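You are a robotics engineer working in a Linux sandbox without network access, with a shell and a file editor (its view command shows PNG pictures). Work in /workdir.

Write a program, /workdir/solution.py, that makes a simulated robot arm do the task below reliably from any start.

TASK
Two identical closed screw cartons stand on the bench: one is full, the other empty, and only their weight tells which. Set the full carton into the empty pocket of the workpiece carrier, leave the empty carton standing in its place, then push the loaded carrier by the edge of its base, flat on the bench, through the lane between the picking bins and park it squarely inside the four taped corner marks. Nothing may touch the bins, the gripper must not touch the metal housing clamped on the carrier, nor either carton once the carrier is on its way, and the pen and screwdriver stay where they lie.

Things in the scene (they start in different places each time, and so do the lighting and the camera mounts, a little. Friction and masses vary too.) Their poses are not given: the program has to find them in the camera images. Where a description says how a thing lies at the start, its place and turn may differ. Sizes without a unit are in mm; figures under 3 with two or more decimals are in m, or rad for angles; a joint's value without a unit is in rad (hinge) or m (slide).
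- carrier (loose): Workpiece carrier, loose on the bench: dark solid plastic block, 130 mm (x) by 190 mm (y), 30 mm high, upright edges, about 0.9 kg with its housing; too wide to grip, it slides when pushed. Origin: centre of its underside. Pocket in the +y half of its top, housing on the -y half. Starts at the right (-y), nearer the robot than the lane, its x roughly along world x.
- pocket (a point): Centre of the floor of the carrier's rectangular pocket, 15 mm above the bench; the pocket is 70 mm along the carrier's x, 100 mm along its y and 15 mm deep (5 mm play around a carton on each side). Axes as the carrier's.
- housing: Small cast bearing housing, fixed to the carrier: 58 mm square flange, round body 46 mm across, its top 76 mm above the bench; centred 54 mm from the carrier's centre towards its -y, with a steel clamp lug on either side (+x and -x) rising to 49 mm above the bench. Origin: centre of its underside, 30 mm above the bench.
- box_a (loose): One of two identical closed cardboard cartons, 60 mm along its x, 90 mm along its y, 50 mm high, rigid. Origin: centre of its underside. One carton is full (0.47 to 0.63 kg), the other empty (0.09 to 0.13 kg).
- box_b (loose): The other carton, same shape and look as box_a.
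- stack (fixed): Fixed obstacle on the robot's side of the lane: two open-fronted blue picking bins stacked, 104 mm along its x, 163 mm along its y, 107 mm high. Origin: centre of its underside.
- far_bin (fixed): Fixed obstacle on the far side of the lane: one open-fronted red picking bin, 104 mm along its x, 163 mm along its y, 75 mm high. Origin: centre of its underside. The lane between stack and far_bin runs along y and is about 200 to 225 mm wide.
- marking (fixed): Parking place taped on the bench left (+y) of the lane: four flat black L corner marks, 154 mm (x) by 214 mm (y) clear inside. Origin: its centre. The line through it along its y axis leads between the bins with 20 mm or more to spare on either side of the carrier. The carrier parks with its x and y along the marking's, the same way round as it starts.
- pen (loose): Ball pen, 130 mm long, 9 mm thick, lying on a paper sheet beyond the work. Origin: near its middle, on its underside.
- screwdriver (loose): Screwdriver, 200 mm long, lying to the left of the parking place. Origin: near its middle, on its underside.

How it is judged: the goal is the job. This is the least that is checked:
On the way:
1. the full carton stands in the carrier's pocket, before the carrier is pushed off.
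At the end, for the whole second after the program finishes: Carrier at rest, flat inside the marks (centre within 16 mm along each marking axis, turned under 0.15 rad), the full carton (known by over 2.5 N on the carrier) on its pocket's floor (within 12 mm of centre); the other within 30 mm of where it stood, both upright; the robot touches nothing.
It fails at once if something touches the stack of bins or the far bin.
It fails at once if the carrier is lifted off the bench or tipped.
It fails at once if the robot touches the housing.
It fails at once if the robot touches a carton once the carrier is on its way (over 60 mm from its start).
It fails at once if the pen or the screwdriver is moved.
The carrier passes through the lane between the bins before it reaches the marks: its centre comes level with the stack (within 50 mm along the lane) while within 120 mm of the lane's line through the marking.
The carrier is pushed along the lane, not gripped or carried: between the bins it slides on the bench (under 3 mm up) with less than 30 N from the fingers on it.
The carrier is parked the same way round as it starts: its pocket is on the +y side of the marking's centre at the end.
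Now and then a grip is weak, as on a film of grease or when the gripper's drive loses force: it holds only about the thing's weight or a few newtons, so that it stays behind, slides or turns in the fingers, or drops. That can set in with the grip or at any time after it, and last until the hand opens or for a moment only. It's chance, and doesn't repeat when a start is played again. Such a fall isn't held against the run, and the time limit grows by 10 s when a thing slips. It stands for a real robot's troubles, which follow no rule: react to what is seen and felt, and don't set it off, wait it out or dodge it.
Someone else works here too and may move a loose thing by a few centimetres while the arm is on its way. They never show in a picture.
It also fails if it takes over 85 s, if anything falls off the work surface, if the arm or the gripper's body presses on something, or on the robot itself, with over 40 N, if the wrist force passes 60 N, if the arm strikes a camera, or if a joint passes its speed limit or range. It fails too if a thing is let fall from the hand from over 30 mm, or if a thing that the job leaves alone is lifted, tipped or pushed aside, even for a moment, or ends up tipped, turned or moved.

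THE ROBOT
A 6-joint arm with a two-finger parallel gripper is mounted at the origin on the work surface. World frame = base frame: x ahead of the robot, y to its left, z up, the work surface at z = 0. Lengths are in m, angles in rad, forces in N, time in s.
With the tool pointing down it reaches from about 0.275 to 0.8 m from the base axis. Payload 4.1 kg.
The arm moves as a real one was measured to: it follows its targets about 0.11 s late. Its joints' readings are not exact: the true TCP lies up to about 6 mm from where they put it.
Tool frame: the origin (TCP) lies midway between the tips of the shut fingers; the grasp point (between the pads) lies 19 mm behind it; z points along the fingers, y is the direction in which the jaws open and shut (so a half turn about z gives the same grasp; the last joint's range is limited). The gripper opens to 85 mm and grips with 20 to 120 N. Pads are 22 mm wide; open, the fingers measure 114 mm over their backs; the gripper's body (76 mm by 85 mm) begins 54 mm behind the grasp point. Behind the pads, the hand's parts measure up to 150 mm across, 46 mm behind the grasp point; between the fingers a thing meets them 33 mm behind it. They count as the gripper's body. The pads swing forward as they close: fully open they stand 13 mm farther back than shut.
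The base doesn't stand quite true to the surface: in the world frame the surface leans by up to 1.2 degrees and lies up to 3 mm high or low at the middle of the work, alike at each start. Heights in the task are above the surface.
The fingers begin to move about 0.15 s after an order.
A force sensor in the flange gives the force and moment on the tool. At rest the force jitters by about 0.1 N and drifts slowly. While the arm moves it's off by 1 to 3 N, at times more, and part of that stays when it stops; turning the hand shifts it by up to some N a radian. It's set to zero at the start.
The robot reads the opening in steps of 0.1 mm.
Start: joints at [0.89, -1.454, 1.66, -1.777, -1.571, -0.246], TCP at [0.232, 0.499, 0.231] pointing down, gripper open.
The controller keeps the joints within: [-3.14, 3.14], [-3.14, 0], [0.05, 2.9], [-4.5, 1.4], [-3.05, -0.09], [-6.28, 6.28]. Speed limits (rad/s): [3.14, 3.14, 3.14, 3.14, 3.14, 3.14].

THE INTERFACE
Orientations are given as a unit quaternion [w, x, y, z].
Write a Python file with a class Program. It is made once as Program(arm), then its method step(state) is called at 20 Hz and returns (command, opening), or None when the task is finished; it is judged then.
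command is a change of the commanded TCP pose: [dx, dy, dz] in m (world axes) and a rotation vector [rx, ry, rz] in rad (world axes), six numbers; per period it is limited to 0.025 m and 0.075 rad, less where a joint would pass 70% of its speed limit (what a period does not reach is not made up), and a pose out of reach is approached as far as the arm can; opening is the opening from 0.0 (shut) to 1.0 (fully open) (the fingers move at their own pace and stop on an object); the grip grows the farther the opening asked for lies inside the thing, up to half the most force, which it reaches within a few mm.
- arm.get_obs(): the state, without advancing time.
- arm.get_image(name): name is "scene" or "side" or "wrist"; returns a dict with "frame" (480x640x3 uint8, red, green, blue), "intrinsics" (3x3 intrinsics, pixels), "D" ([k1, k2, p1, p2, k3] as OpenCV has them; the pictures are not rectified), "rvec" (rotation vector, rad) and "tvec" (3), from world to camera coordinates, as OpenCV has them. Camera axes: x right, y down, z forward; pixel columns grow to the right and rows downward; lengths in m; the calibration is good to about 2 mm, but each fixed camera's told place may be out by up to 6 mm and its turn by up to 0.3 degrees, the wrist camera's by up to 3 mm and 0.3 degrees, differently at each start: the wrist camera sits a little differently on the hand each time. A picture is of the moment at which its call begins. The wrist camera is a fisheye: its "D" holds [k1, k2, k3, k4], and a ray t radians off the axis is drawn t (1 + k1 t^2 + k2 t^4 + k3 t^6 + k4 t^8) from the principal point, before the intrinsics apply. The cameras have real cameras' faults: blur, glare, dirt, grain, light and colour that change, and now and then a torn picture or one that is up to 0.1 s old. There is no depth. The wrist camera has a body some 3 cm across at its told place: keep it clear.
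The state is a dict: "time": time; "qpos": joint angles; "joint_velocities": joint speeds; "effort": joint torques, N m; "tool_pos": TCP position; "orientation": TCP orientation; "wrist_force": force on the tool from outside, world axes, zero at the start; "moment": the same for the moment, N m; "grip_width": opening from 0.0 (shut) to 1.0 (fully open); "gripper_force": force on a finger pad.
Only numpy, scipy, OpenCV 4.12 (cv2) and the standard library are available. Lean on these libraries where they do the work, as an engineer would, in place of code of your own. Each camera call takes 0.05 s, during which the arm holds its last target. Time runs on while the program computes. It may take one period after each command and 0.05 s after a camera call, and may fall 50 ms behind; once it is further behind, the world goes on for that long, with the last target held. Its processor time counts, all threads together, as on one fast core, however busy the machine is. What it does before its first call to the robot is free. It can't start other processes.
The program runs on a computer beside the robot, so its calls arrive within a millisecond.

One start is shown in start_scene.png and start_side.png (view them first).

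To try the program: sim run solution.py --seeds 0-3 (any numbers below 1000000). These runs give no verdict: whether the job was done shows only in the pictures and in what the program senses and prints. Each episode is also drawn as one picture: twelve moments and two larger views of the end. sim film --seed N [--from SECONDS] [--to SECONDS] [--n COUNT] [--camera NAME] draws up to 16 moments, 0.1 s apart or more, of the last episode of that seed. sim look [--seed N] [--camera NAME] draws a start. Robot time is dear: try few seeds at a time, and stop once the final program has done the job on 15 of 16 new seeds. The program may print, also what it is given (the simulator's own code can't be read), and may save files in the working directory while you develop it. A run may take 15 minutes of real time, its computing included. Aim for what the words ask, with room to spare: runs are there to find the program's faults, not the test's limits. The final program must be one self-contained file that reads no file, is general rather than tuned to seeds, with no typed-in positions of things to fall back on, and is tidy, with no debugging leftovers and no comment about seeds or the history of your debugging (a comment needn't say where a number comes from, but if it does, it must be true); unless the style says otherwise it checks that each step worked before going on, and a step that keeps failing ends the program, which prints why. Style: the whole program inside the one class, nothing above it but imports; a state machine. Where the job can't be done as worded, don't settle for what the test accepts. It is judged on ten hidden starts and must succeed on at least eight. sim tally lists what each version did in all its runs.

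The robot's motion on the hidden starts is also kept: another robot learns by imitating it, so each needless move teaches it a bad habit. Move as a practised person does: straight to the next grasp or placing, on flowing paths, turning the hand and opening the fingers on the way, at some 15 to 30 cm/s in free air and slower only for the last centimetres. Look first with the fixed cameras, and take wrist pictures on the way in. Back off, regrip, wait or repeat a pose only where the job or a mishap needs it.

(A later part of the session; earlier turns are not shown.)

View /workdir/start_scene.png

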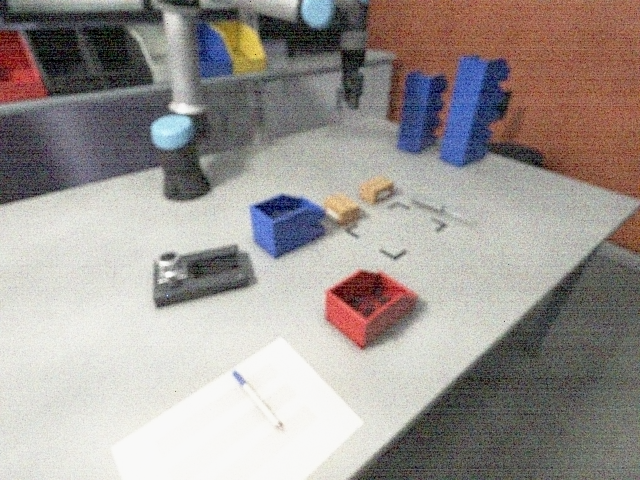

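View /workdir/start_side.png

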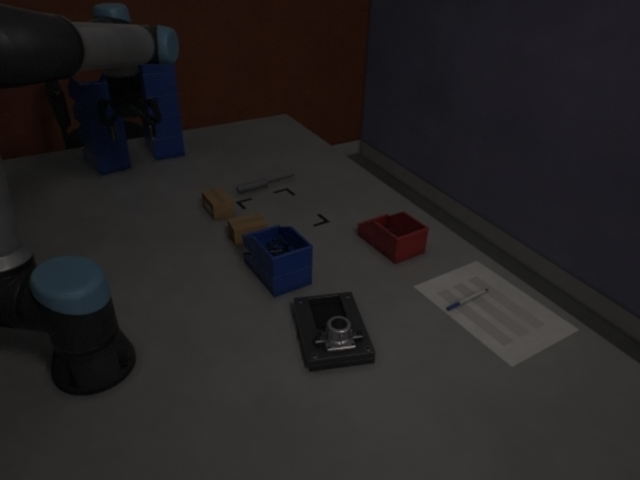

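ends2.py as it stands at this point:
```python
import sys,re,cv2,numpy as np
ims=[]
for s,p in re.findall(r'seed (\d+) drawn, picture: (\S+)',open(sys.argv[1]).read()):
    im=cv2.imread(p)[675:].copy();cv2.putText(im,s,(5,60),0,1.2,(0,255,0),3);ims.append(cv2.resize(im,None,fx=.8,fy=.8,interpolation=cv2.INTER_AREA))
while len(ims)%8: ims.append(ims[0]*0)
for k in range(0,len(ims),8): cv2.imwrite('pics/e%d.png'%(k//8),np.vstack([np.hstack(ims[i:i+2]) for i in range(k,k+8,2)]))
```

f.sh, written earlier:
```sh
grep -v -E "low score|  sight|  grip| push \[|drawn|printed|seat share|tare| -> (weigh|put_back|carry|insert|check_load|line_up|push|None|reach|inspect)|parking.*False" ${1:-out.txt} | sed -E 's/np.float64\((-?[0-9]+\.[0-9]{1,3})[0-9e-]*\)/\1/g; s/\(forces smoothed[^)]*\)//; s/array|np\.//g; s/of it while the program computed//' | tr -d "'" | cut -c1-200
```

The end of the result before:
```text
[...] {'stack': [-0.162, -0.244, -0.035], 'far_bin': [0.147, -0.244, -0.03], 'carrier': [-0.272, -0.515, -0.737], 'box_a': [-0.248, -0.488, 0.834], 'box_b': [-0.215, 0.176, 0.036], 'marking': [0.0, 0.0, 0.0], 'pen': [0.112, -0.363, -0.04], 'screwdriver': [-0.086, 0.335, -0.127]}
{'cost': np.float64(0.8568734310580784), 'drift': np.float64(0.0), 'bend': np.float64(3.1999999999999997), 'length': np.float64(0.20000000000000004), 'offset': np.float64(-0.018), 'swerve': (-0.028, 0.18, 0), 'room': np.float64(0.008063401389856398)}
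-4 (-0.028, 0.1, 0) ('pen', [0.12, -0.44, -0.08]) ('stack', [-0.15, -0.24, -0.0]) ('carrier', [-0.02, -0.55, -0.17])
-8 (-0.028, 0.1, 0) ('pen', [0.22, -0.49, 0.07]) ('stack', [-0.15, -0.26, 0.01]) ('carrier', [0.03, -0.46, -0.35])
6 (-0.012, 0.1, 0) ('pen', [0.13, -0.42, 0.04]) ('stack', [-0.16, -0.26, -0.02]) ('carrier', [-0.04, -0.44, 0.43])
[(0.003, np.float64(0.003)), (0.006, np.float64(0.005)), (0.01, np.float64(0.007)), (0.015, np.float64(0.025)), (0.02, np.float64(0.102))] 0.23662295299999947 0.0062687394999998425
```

```bash
cd /workdir && sim run dev.py --seeds 202,210 > out.txt; sh f.sh; awk '/^seed 210/,0' out.txt | grep -E "push \[" | cut -c1-120 | tail -24; grep drawn out.txt
```

```text
seed 202: ran (31.95 s, 0.6 s )
  peaks : {wrist_N: 13.06, joint_speed: 0.51}
    0.10 register [[0.0004, -0.0123, 0.0579]]
    0.10 PARK [-0.023, 0.013] box_a tool [0.049, 0.055]
    2.58 grasp {along: 0.016, height: 0.019, opening: 0.84, room: 0.009}
    4.42 WEIGHT box_a 1.0076
    4.42 parking {cost: 0.030, offset: ([0.008, 0.   ]), pose: ([0.45918657, 0.26832305, 1.64257466]), moved: True_, room: 0.007, tool_room: 0.045} [0.0, 0.0, -1.0]
    The empty carton blocks the parking place: setting it down 0 mm aside, turned by -1.0 rad.
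    8.22 grasp {along: 0.0, height: 0.019, opening: 0.96, room: 0.022}
    10.18 WEIGHT box_b 5.1157
    14.78 touch 0.0011 [-1.5411, 2.5301, 2.5656]
    15.12 SEAT [0.0009, 0.0003, 0.0062, 0.0016, 0.0114] 0.0124
    15.22 plan {cost: 0.296, drift: 0.0, bend: 3.199, length: 0.14, offset: -0.018, swerve: (0, 0, 0), room: 0.030}
    19.77 plan {cost: 3.008, drift: 0.0, bend: -0.0, length: 0.0, offset: 0.0, swerve: (0, 0, 0), room: 0.030}
    Done: the loaded carrier is parked, 8 mm across, -1 mm along and 0.00 rad off centre.
    /workdir/d/r98651.pkl
seed 210: ran (25.51 s, 0.76 s )
  peaks : {wrist_N: 12.45, joint_speed: 0.44}; upsets: [carrier was moved 23 mm at 6.8 s]
    0.10 register [[-0.0031, -0.0091, -0.0346], [-0.0065, -0.0105, 0.0047]]
    0.10 PARK [-0.049, 0.097] box_a tool [0.213, 0.215]
    2.58 grasp {along: 0.0, height: 0.019, opening: 0.96, room: 0.080}
    4.53 WEIGHT box_a 5.2771
    8.98 touch 0.0011 [-0.8746, 2.4195, 3.7613]
    9.33 SEAT [0.0005, 0.0003, 0.002, 0.0015, -0.0062] 0.0071
    9.43 plan {cost: 0.852, drift: 0.0, bend: 3.199, length: 0.200, offset: -0.018, swerve: (-0.028, 0.18, 0), room: 0.008}
    14.60 plan {cost: 0.476, drift: 0.0, bend: -0.0, length: 0.0, offset: 0.0, swerve: (-0.028, 0.18, 0), room: 0.008}
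    Done: the loaded carrier is parked, -1 mm across, -0 mm along and -0.00 rad off centre.
    /workdir/d/r96471.pkl
2 run
    13.20 push [-0.2091, -0.5582, -0.4779] rel [-0.002, 0.0009, 0.0031] room 0.12 [-3.121, 1.6972, 2.7032]
    13.50 push [-0.1816, -0.5714, -0.3842] rel [-0.002, 0.0009, 0.0022] room 0.1344 [-3.5711, 1.7948, 2.288]
    13.80 push [-0.1531, -0.5815, -0.2876] rel [-0.0021, 0.0009, 0.0023] room 0.1469 [-3.2311, 1.9659, 2.4632]
    14.10 push [-0.1238, -0.5887, -0.1898] rel [-0.0021, 0.0011, 0.0033] room 0.1489 [-3.2731, 1.176, 2.9825]
    14.40 push [-0.1023, -0.5924, -0.1218] rel [-0.002, 0.0009, 0.0018] room 0.1409 [-2.8181, 0.4752, 2.3398]
    17.52 push [-0.0924, -0.5878, -0.0897] rel [-0.0018, 0.002, 0.0083] room 0.1316 [-0.6745, -1.9222, -0.2152]
    17.82 push [-0.0808, -0.5602, -0.085] rel [-0.0018, 0.0019, 0.0076] room 0.1024 [-1.2187, -2.8467, -0.9269]
    18.12 push [-0.0683, -0.5299, -0.076] rel [-0.0018, 0.0019, 0.0076] room 0.0704 [-1.2724, -2.7628, -1.9406]
    18.42 push [-0.056, -0.4999, -0.0634] rel [-0.0019, 0.002, 0.0075] room 0.0383 [-0.9062, -2.7114, -1.4752]
    18.72 push [-0.0448, -0.469, -0.0595] rel [-0.0019, 0.0019, 0.006] room 0.0187 [-0.1596, -2.7114, -2.2998]
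    19.02 push [-0.0373, -0.437, -0.0524] rel [-0.0019, 0.0018, 0.0051] room 0.0132 [-0.7891, -2.3452, -1.7896]
    19.32 push [-0.0329, -0.4045, -0.0394] rel [-0.0019, 0.0019, 0.005] room 0.0113 [0.3061, -2.1341, -2.3871]
    19.62 push [-0.0305, -0.3717, -0.0259] rel [-0.0019, 0.0019, 0.0055] room 0.0103 [0.6006, -2.1927, -2.567]
    19.92 push [-0.0294, -0.3388, -0.0142] rel [-0.0019, 0.0021, 0.0069] room 0.0096 [-0.0997, -2.3941, -2.1895]
    20.22 push [-0.029, -0.3058, -0.0062] rel [-0.0019, 0.0023, 0.0083] room 0.0091 [0.0783, -2.345, -2.2144]
    20.52 push [-0.0287, -0.2729, -0.0028] rel [-0.0019, 0.0025, 0.0084] room 0.0088 [-0.1242, -2.3688, -1.6699]
    20.82 push [-0.0277, -0.2474, -0.0025] rel [-0.0019, 0.0025, 0.0077] room 0.0088 [0.0245, -2.4097, -1.6549]
    21.12 push [-0.0233, -0.2072, -0.0042] rel [-0.0019, 0.0022, 0.005] room 0.0193 [-0.2959, -2.8846, -1.4253]
    21.42 push [-0.0185, -0.1745, -0.0047] rel [-0.002, 0.002, 0.0038] room 0.024 [-0.4173, -2.9143, -1.466]
    21.72 push [-0.0133, -0.142, -0.0032] rel [-0.0019, 0.002, 0.0038] room 0.0291 [-0.3211, -2.0091, -1.1464]
    22.02 push [-0.0084, -0.1095, 0.001] rel [-0.002, 0.0023, 0.0067] room 0.0341 [-0.516, -3.1856, -0.9661]
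    22.32 push [-0.0045, -0.0767, -0.0001] rel [-0.0019, 0.002, 0.005] room 0.0371 [-0.3087, -2.4014, -0.4433]
    22.62 push [-0.0026, -0.0438, -0.0] rel [-0.002, 0.0022, 0.0056] room 0.0362 [-0.242, -3.1341, -0.1938]
    22.92 push [-0.0012, -0.0136, -0.0023] rel [-0.002, 0.0019, 0.0031] room 0.0513 [0.1692, -2.1103, -0.5729]
seed 202 drawn, picture: /workdir/pics/film_125_202.png
seed 210 drawn, picture: /workdir/pics/film_125_210.png
```

```bash
cd /workdir && awk 'length>120' solution.py; sim run solution.py --seeds 300-315 > fin2.txt; cut -c1-230 fin2.txt | sed -E 's/\(forces smoothed[^)]*\)//' | grep -v -E "printed|drawn"; sim tally | tail -3; python3 ends2.py fin2.txt
```

View /workdir/pics/e0.png

View /workdir/pics/e1.png

```text
seed 300: ran (6.72 s, 0.57 s of it while the program computed)
  peaks : {'wrist_N': 10.17, 'joint_speed': 0.19}
    Stopped: the empty carton stands so far in the carrier's way that the carrier can't be parked unless the carton leaves its place.
seed 301: ran (23.39 s, 0.49 s of it while the program computed)
  peaks : {'wrist_N': 12.89, 'joint_speed': 0.48}; upsets: ['carrier was moved 23 mm at 6.5 s']
    Done: the loaded carrier is parked, 1 mm across, 1 mm along and -0.00 rad off centre.
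seed 302: ran (23.74 s, 0.49 s of it while the program computed)
  peaks : {'wrist_N': 12.89, 'joint_speed': 0.51}; upsets: ['carrier was moved 35 mm at 6.2 s']
    Done: the loaded carrier is parked, -2 mm across, -1 mm along and 0.00 rad off centre.
seed 303: ran (22.76 s, 0.46 s of it while the program computed)
  peaks : {'wrist_N': 13.0, 'joint_speed': 0.54}
    Done: the loaded carrier is parked, 0 mm across, -0 mm along and 0.00 rad off centre.
seed 304: ran (22.82 s, 0.52 s of it while the program computed)
  peaks : {'wrist_N': 13.42, 'joint_speed': 0.54}
    Done: the loaded carrier is parked, 2 mm across, 0 mm along and 0.01 rad off centre.
seed 305: ran (29.06 s, 0.46 s of it while the program computed)
  peaks : {'wrist_N': 12.68, 'joint_speed': 0.51}; upsets: ['carrier was moved 32 mm at 11.2 s']
    The empty carton blocks the parking place: setting it down 17 mm aside, turned by 0.6 rad.
    Done: the loaded carrier is parked, 10 mm across, -0 mm along and -0.00 rad off centre.
seed 306: ran (32.39 s, 0.44 s of it while the program computed)
  peaks : {'wrist_N': 13.31, 'joint_speed': 0.5}; upsets: ['carrier was moved 31 mm at 14.2 s']
    The empty carton blocks the parking place: setting it down 22 mm aside, turned by -0.8 rad.
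    The carton slides in the fingers: setting it down.
    The carton has to be gripped again.
    Done: the loaded carrier is parked, 3 mm across, -2 mm along and -0.01 rad off centre.
seed 307: ran (27.0 s, 0.5 s of it while the program computed)
  peaks : {'wrist_N': 12.6, 'joint_speed': 0.48}
    Done: the loaded carrier is parked, -0 mm across, 1 mm along and 0.00 rad off centre.
seed 308: ran (22.45 s, 0.5 s of it while the program computed)
  peaks : {'wrist_N': 12.63, 'joint_speed': 0.51}; upsets: ['carrier was moved 21 mm at 6.2 s']
    Done: the loaded carrier is parked, -3 mm across, -1 mm along and 0.00 rad off centre.
seed 309: ran (23.24 s, 0.44 s of it while the program computed)
  peaks : {'wrist_N': 12.08, 'joint_speed': 0.45}
    The empty carton blocks the parking place: setting it down 22 mm aside, turned by -0.2 rad.
    Done: the loaded carrier is parked, 9 mm across, -3 mm along and -0.01 rad off centre.
seed 310: ran (23.09 s, 0.49 s of it while the program computed)
  peaks : {'wrist_N': 11.96, 'joint_speed': 0.52}
    The empty carton blocks the parking place: setting it down 6 mm aside, turned by -0.2 rad.
    Done: the loaded carrier is parked, 9 mm across, -1 mm along and -0.01 rad off centre.
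seed 311: ran (21.51 s, 0.66 s of it while the program computed)
  peaks : {'wrist_N': 13.78, 'joint_speed': 0.5}
    Done: the loaded carrier is parked, 1 mm across, -0 mm along and 0.00 rad off centre.
seed 312: ran (28.67 s, 0.47 s of it while the program computed)
  peaks : {'wrist_N': 14.34, 'joint_speed': 0.46}; upsets: ['carrier was moved 31 mm at 13.6 s']
    The carton slides in the fingers: setting it down.
    The carton has to be gripped again.
    Done: the loaded carrier is parked, 9 mm across, 0 mm along and 0.00 rad off centre.
seed 313: ran (23.16 s, 0.46 s of it while the program computed)
  peaks : {'wrist_N': 10.45, 'joint_speed': 0.52}; upsets: ['carrier was moved 16 mm at 6.3 s']
    Done: the loaded carrier is parked, 1 mm across, 1 mm along and -0.00 rad off centre.
seed 314: ran (20.83 s, 0.63 s of it while the program computed)
  peaks : {'wrist_N': 12.84, 'joint_speed': 0.46}; upsets: ['carrier was moved 18 mm at 6.1 s']
    Done: the loaded carrier is parked, 0 mm across, -1 mm along and 0.00 rad off centre.
seed 315: ran (25.66 s, 0.46 s of it while the program computed)
  peaks : {'wrist_N': 10.01, 'joint_speed': 0.47}
    The empty carton blocks the parking place: setting it down 28 mm aside, turned by -0.7 rad.
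    Done: the loaded carrier is parked, 9 mm across, -11 mm along and -0.01 rad off centre.
16 run
version 17, dev.py: 5 runs, on seeds 202,207,209-210,215; peak wrist force 13 N, highest fall 0 mm, largest shift of a thing to be left alone 0 mm
version 18, dev.py: 2 runs, on seeds 202,210; peak wrist force 13 N, highest fall 0 mm, largest shift of a thing to be left alone 0 mm
version 19, solution.py as it stands: 16 runs, on seeds 300-315; peak wrist force 14 N, highest fall 0 mm, largest shift of a thing to be left alone 0 mm
```

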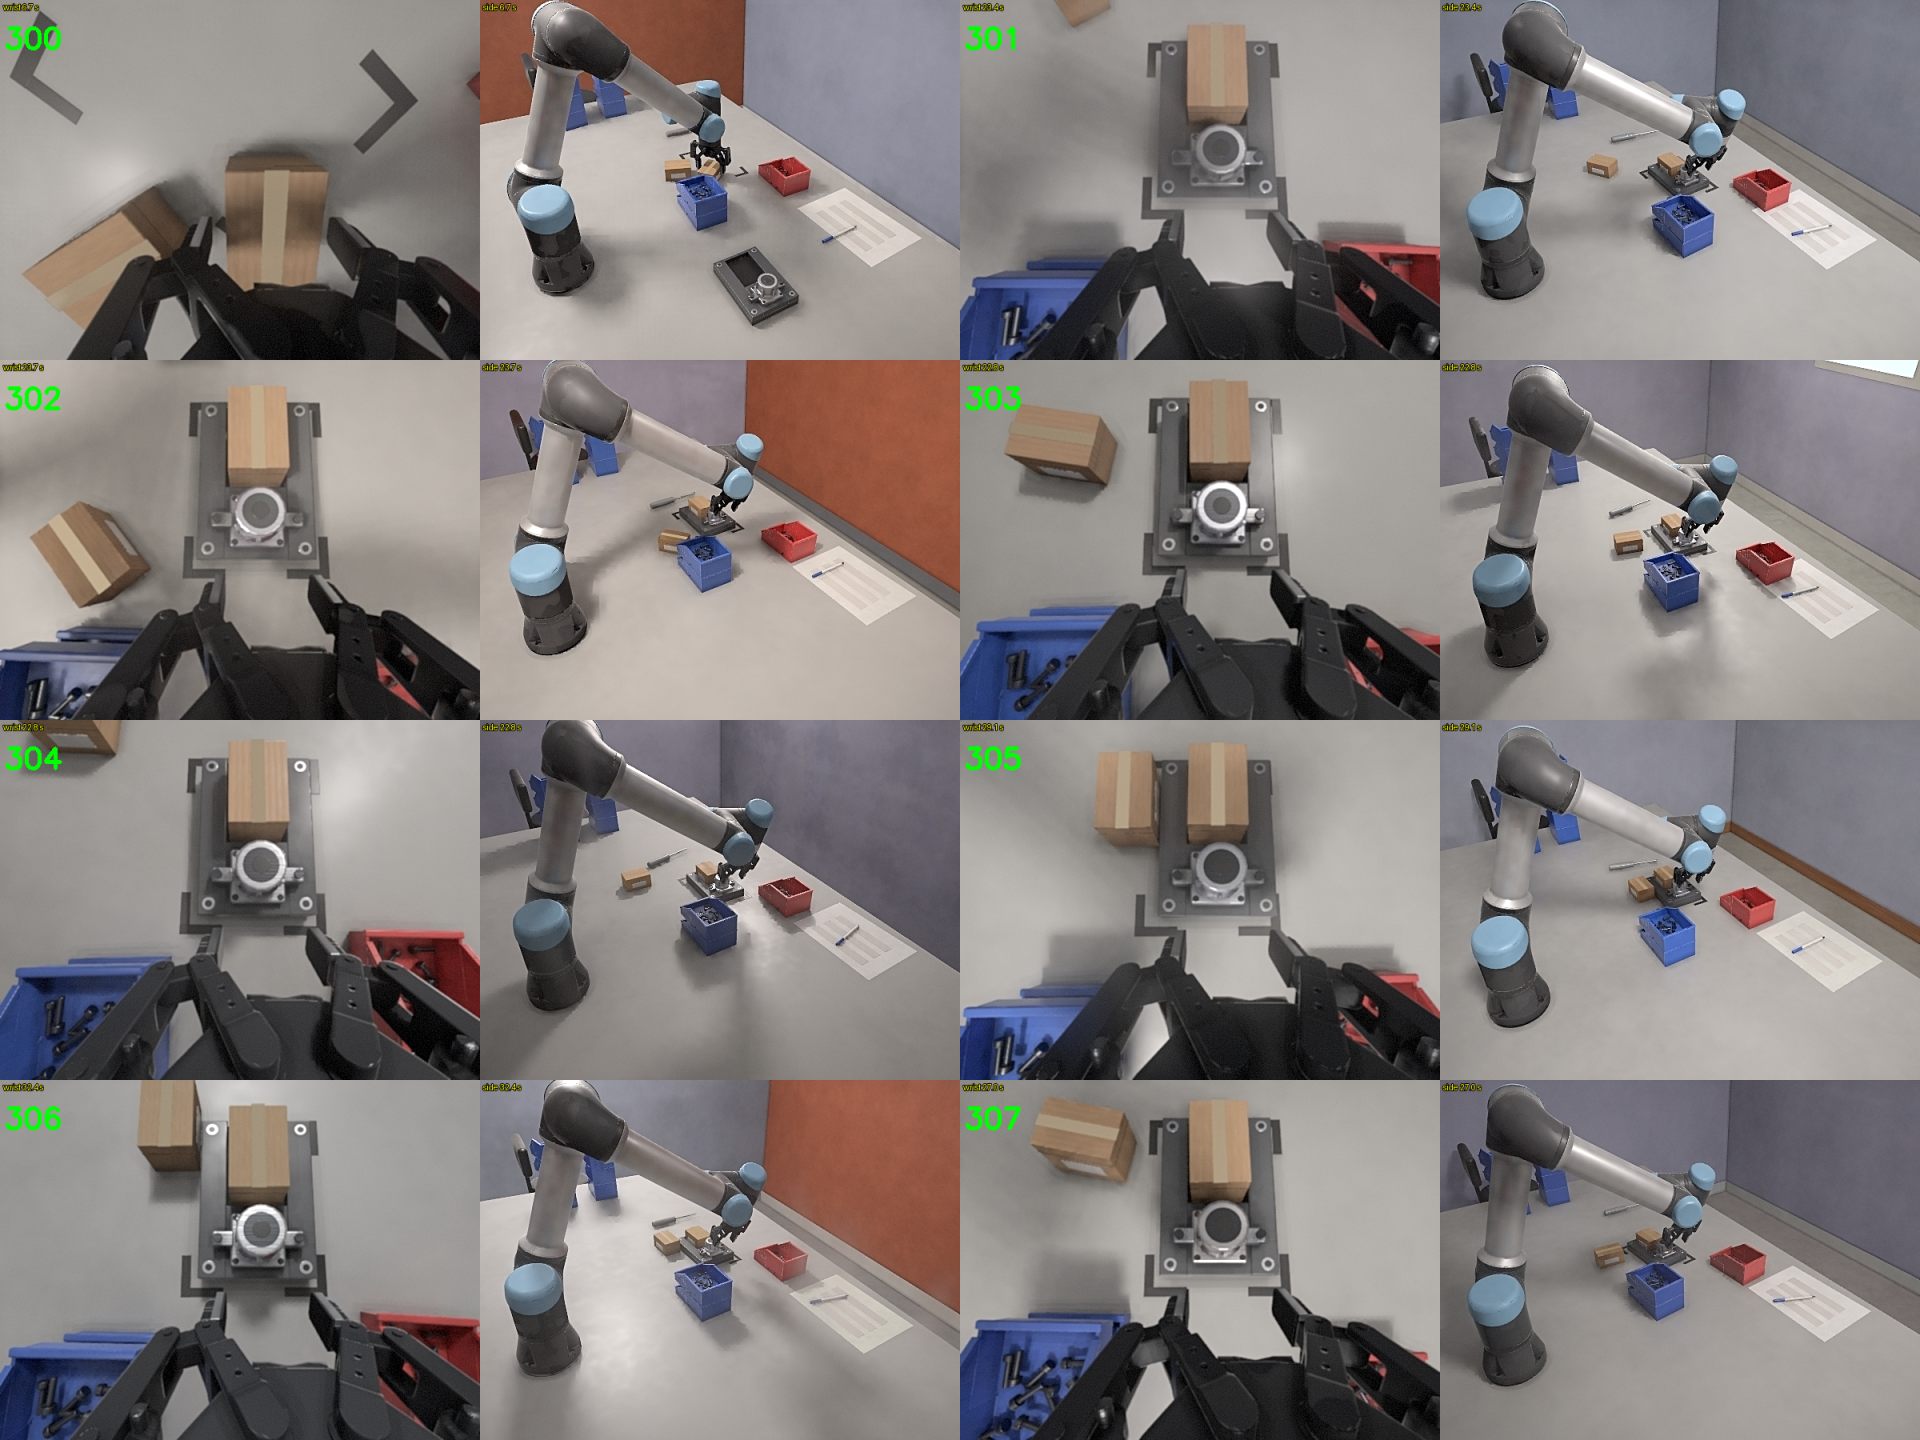

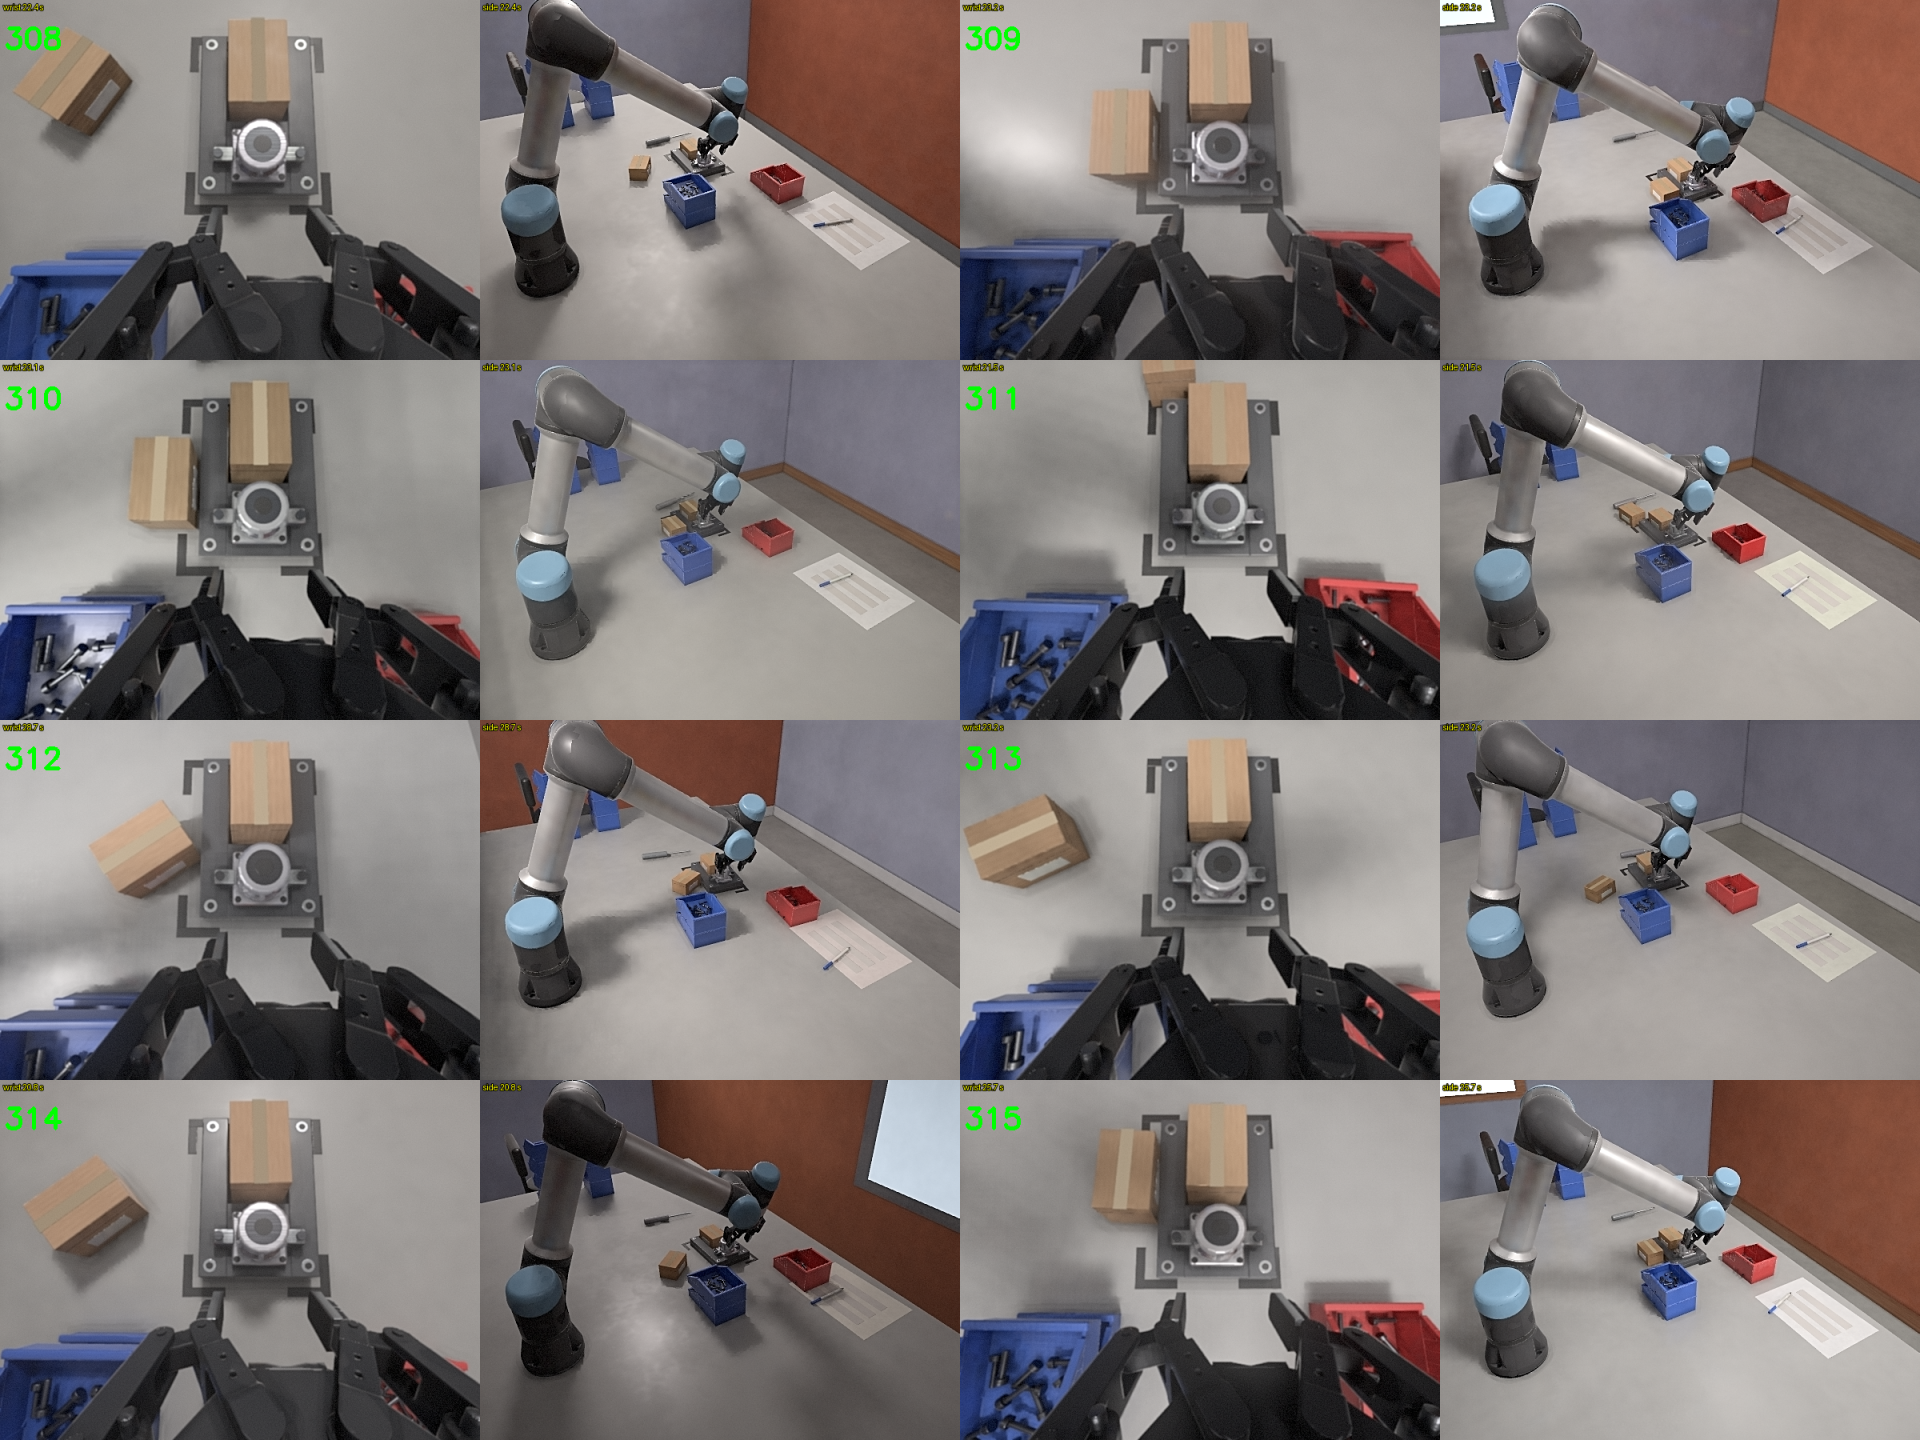

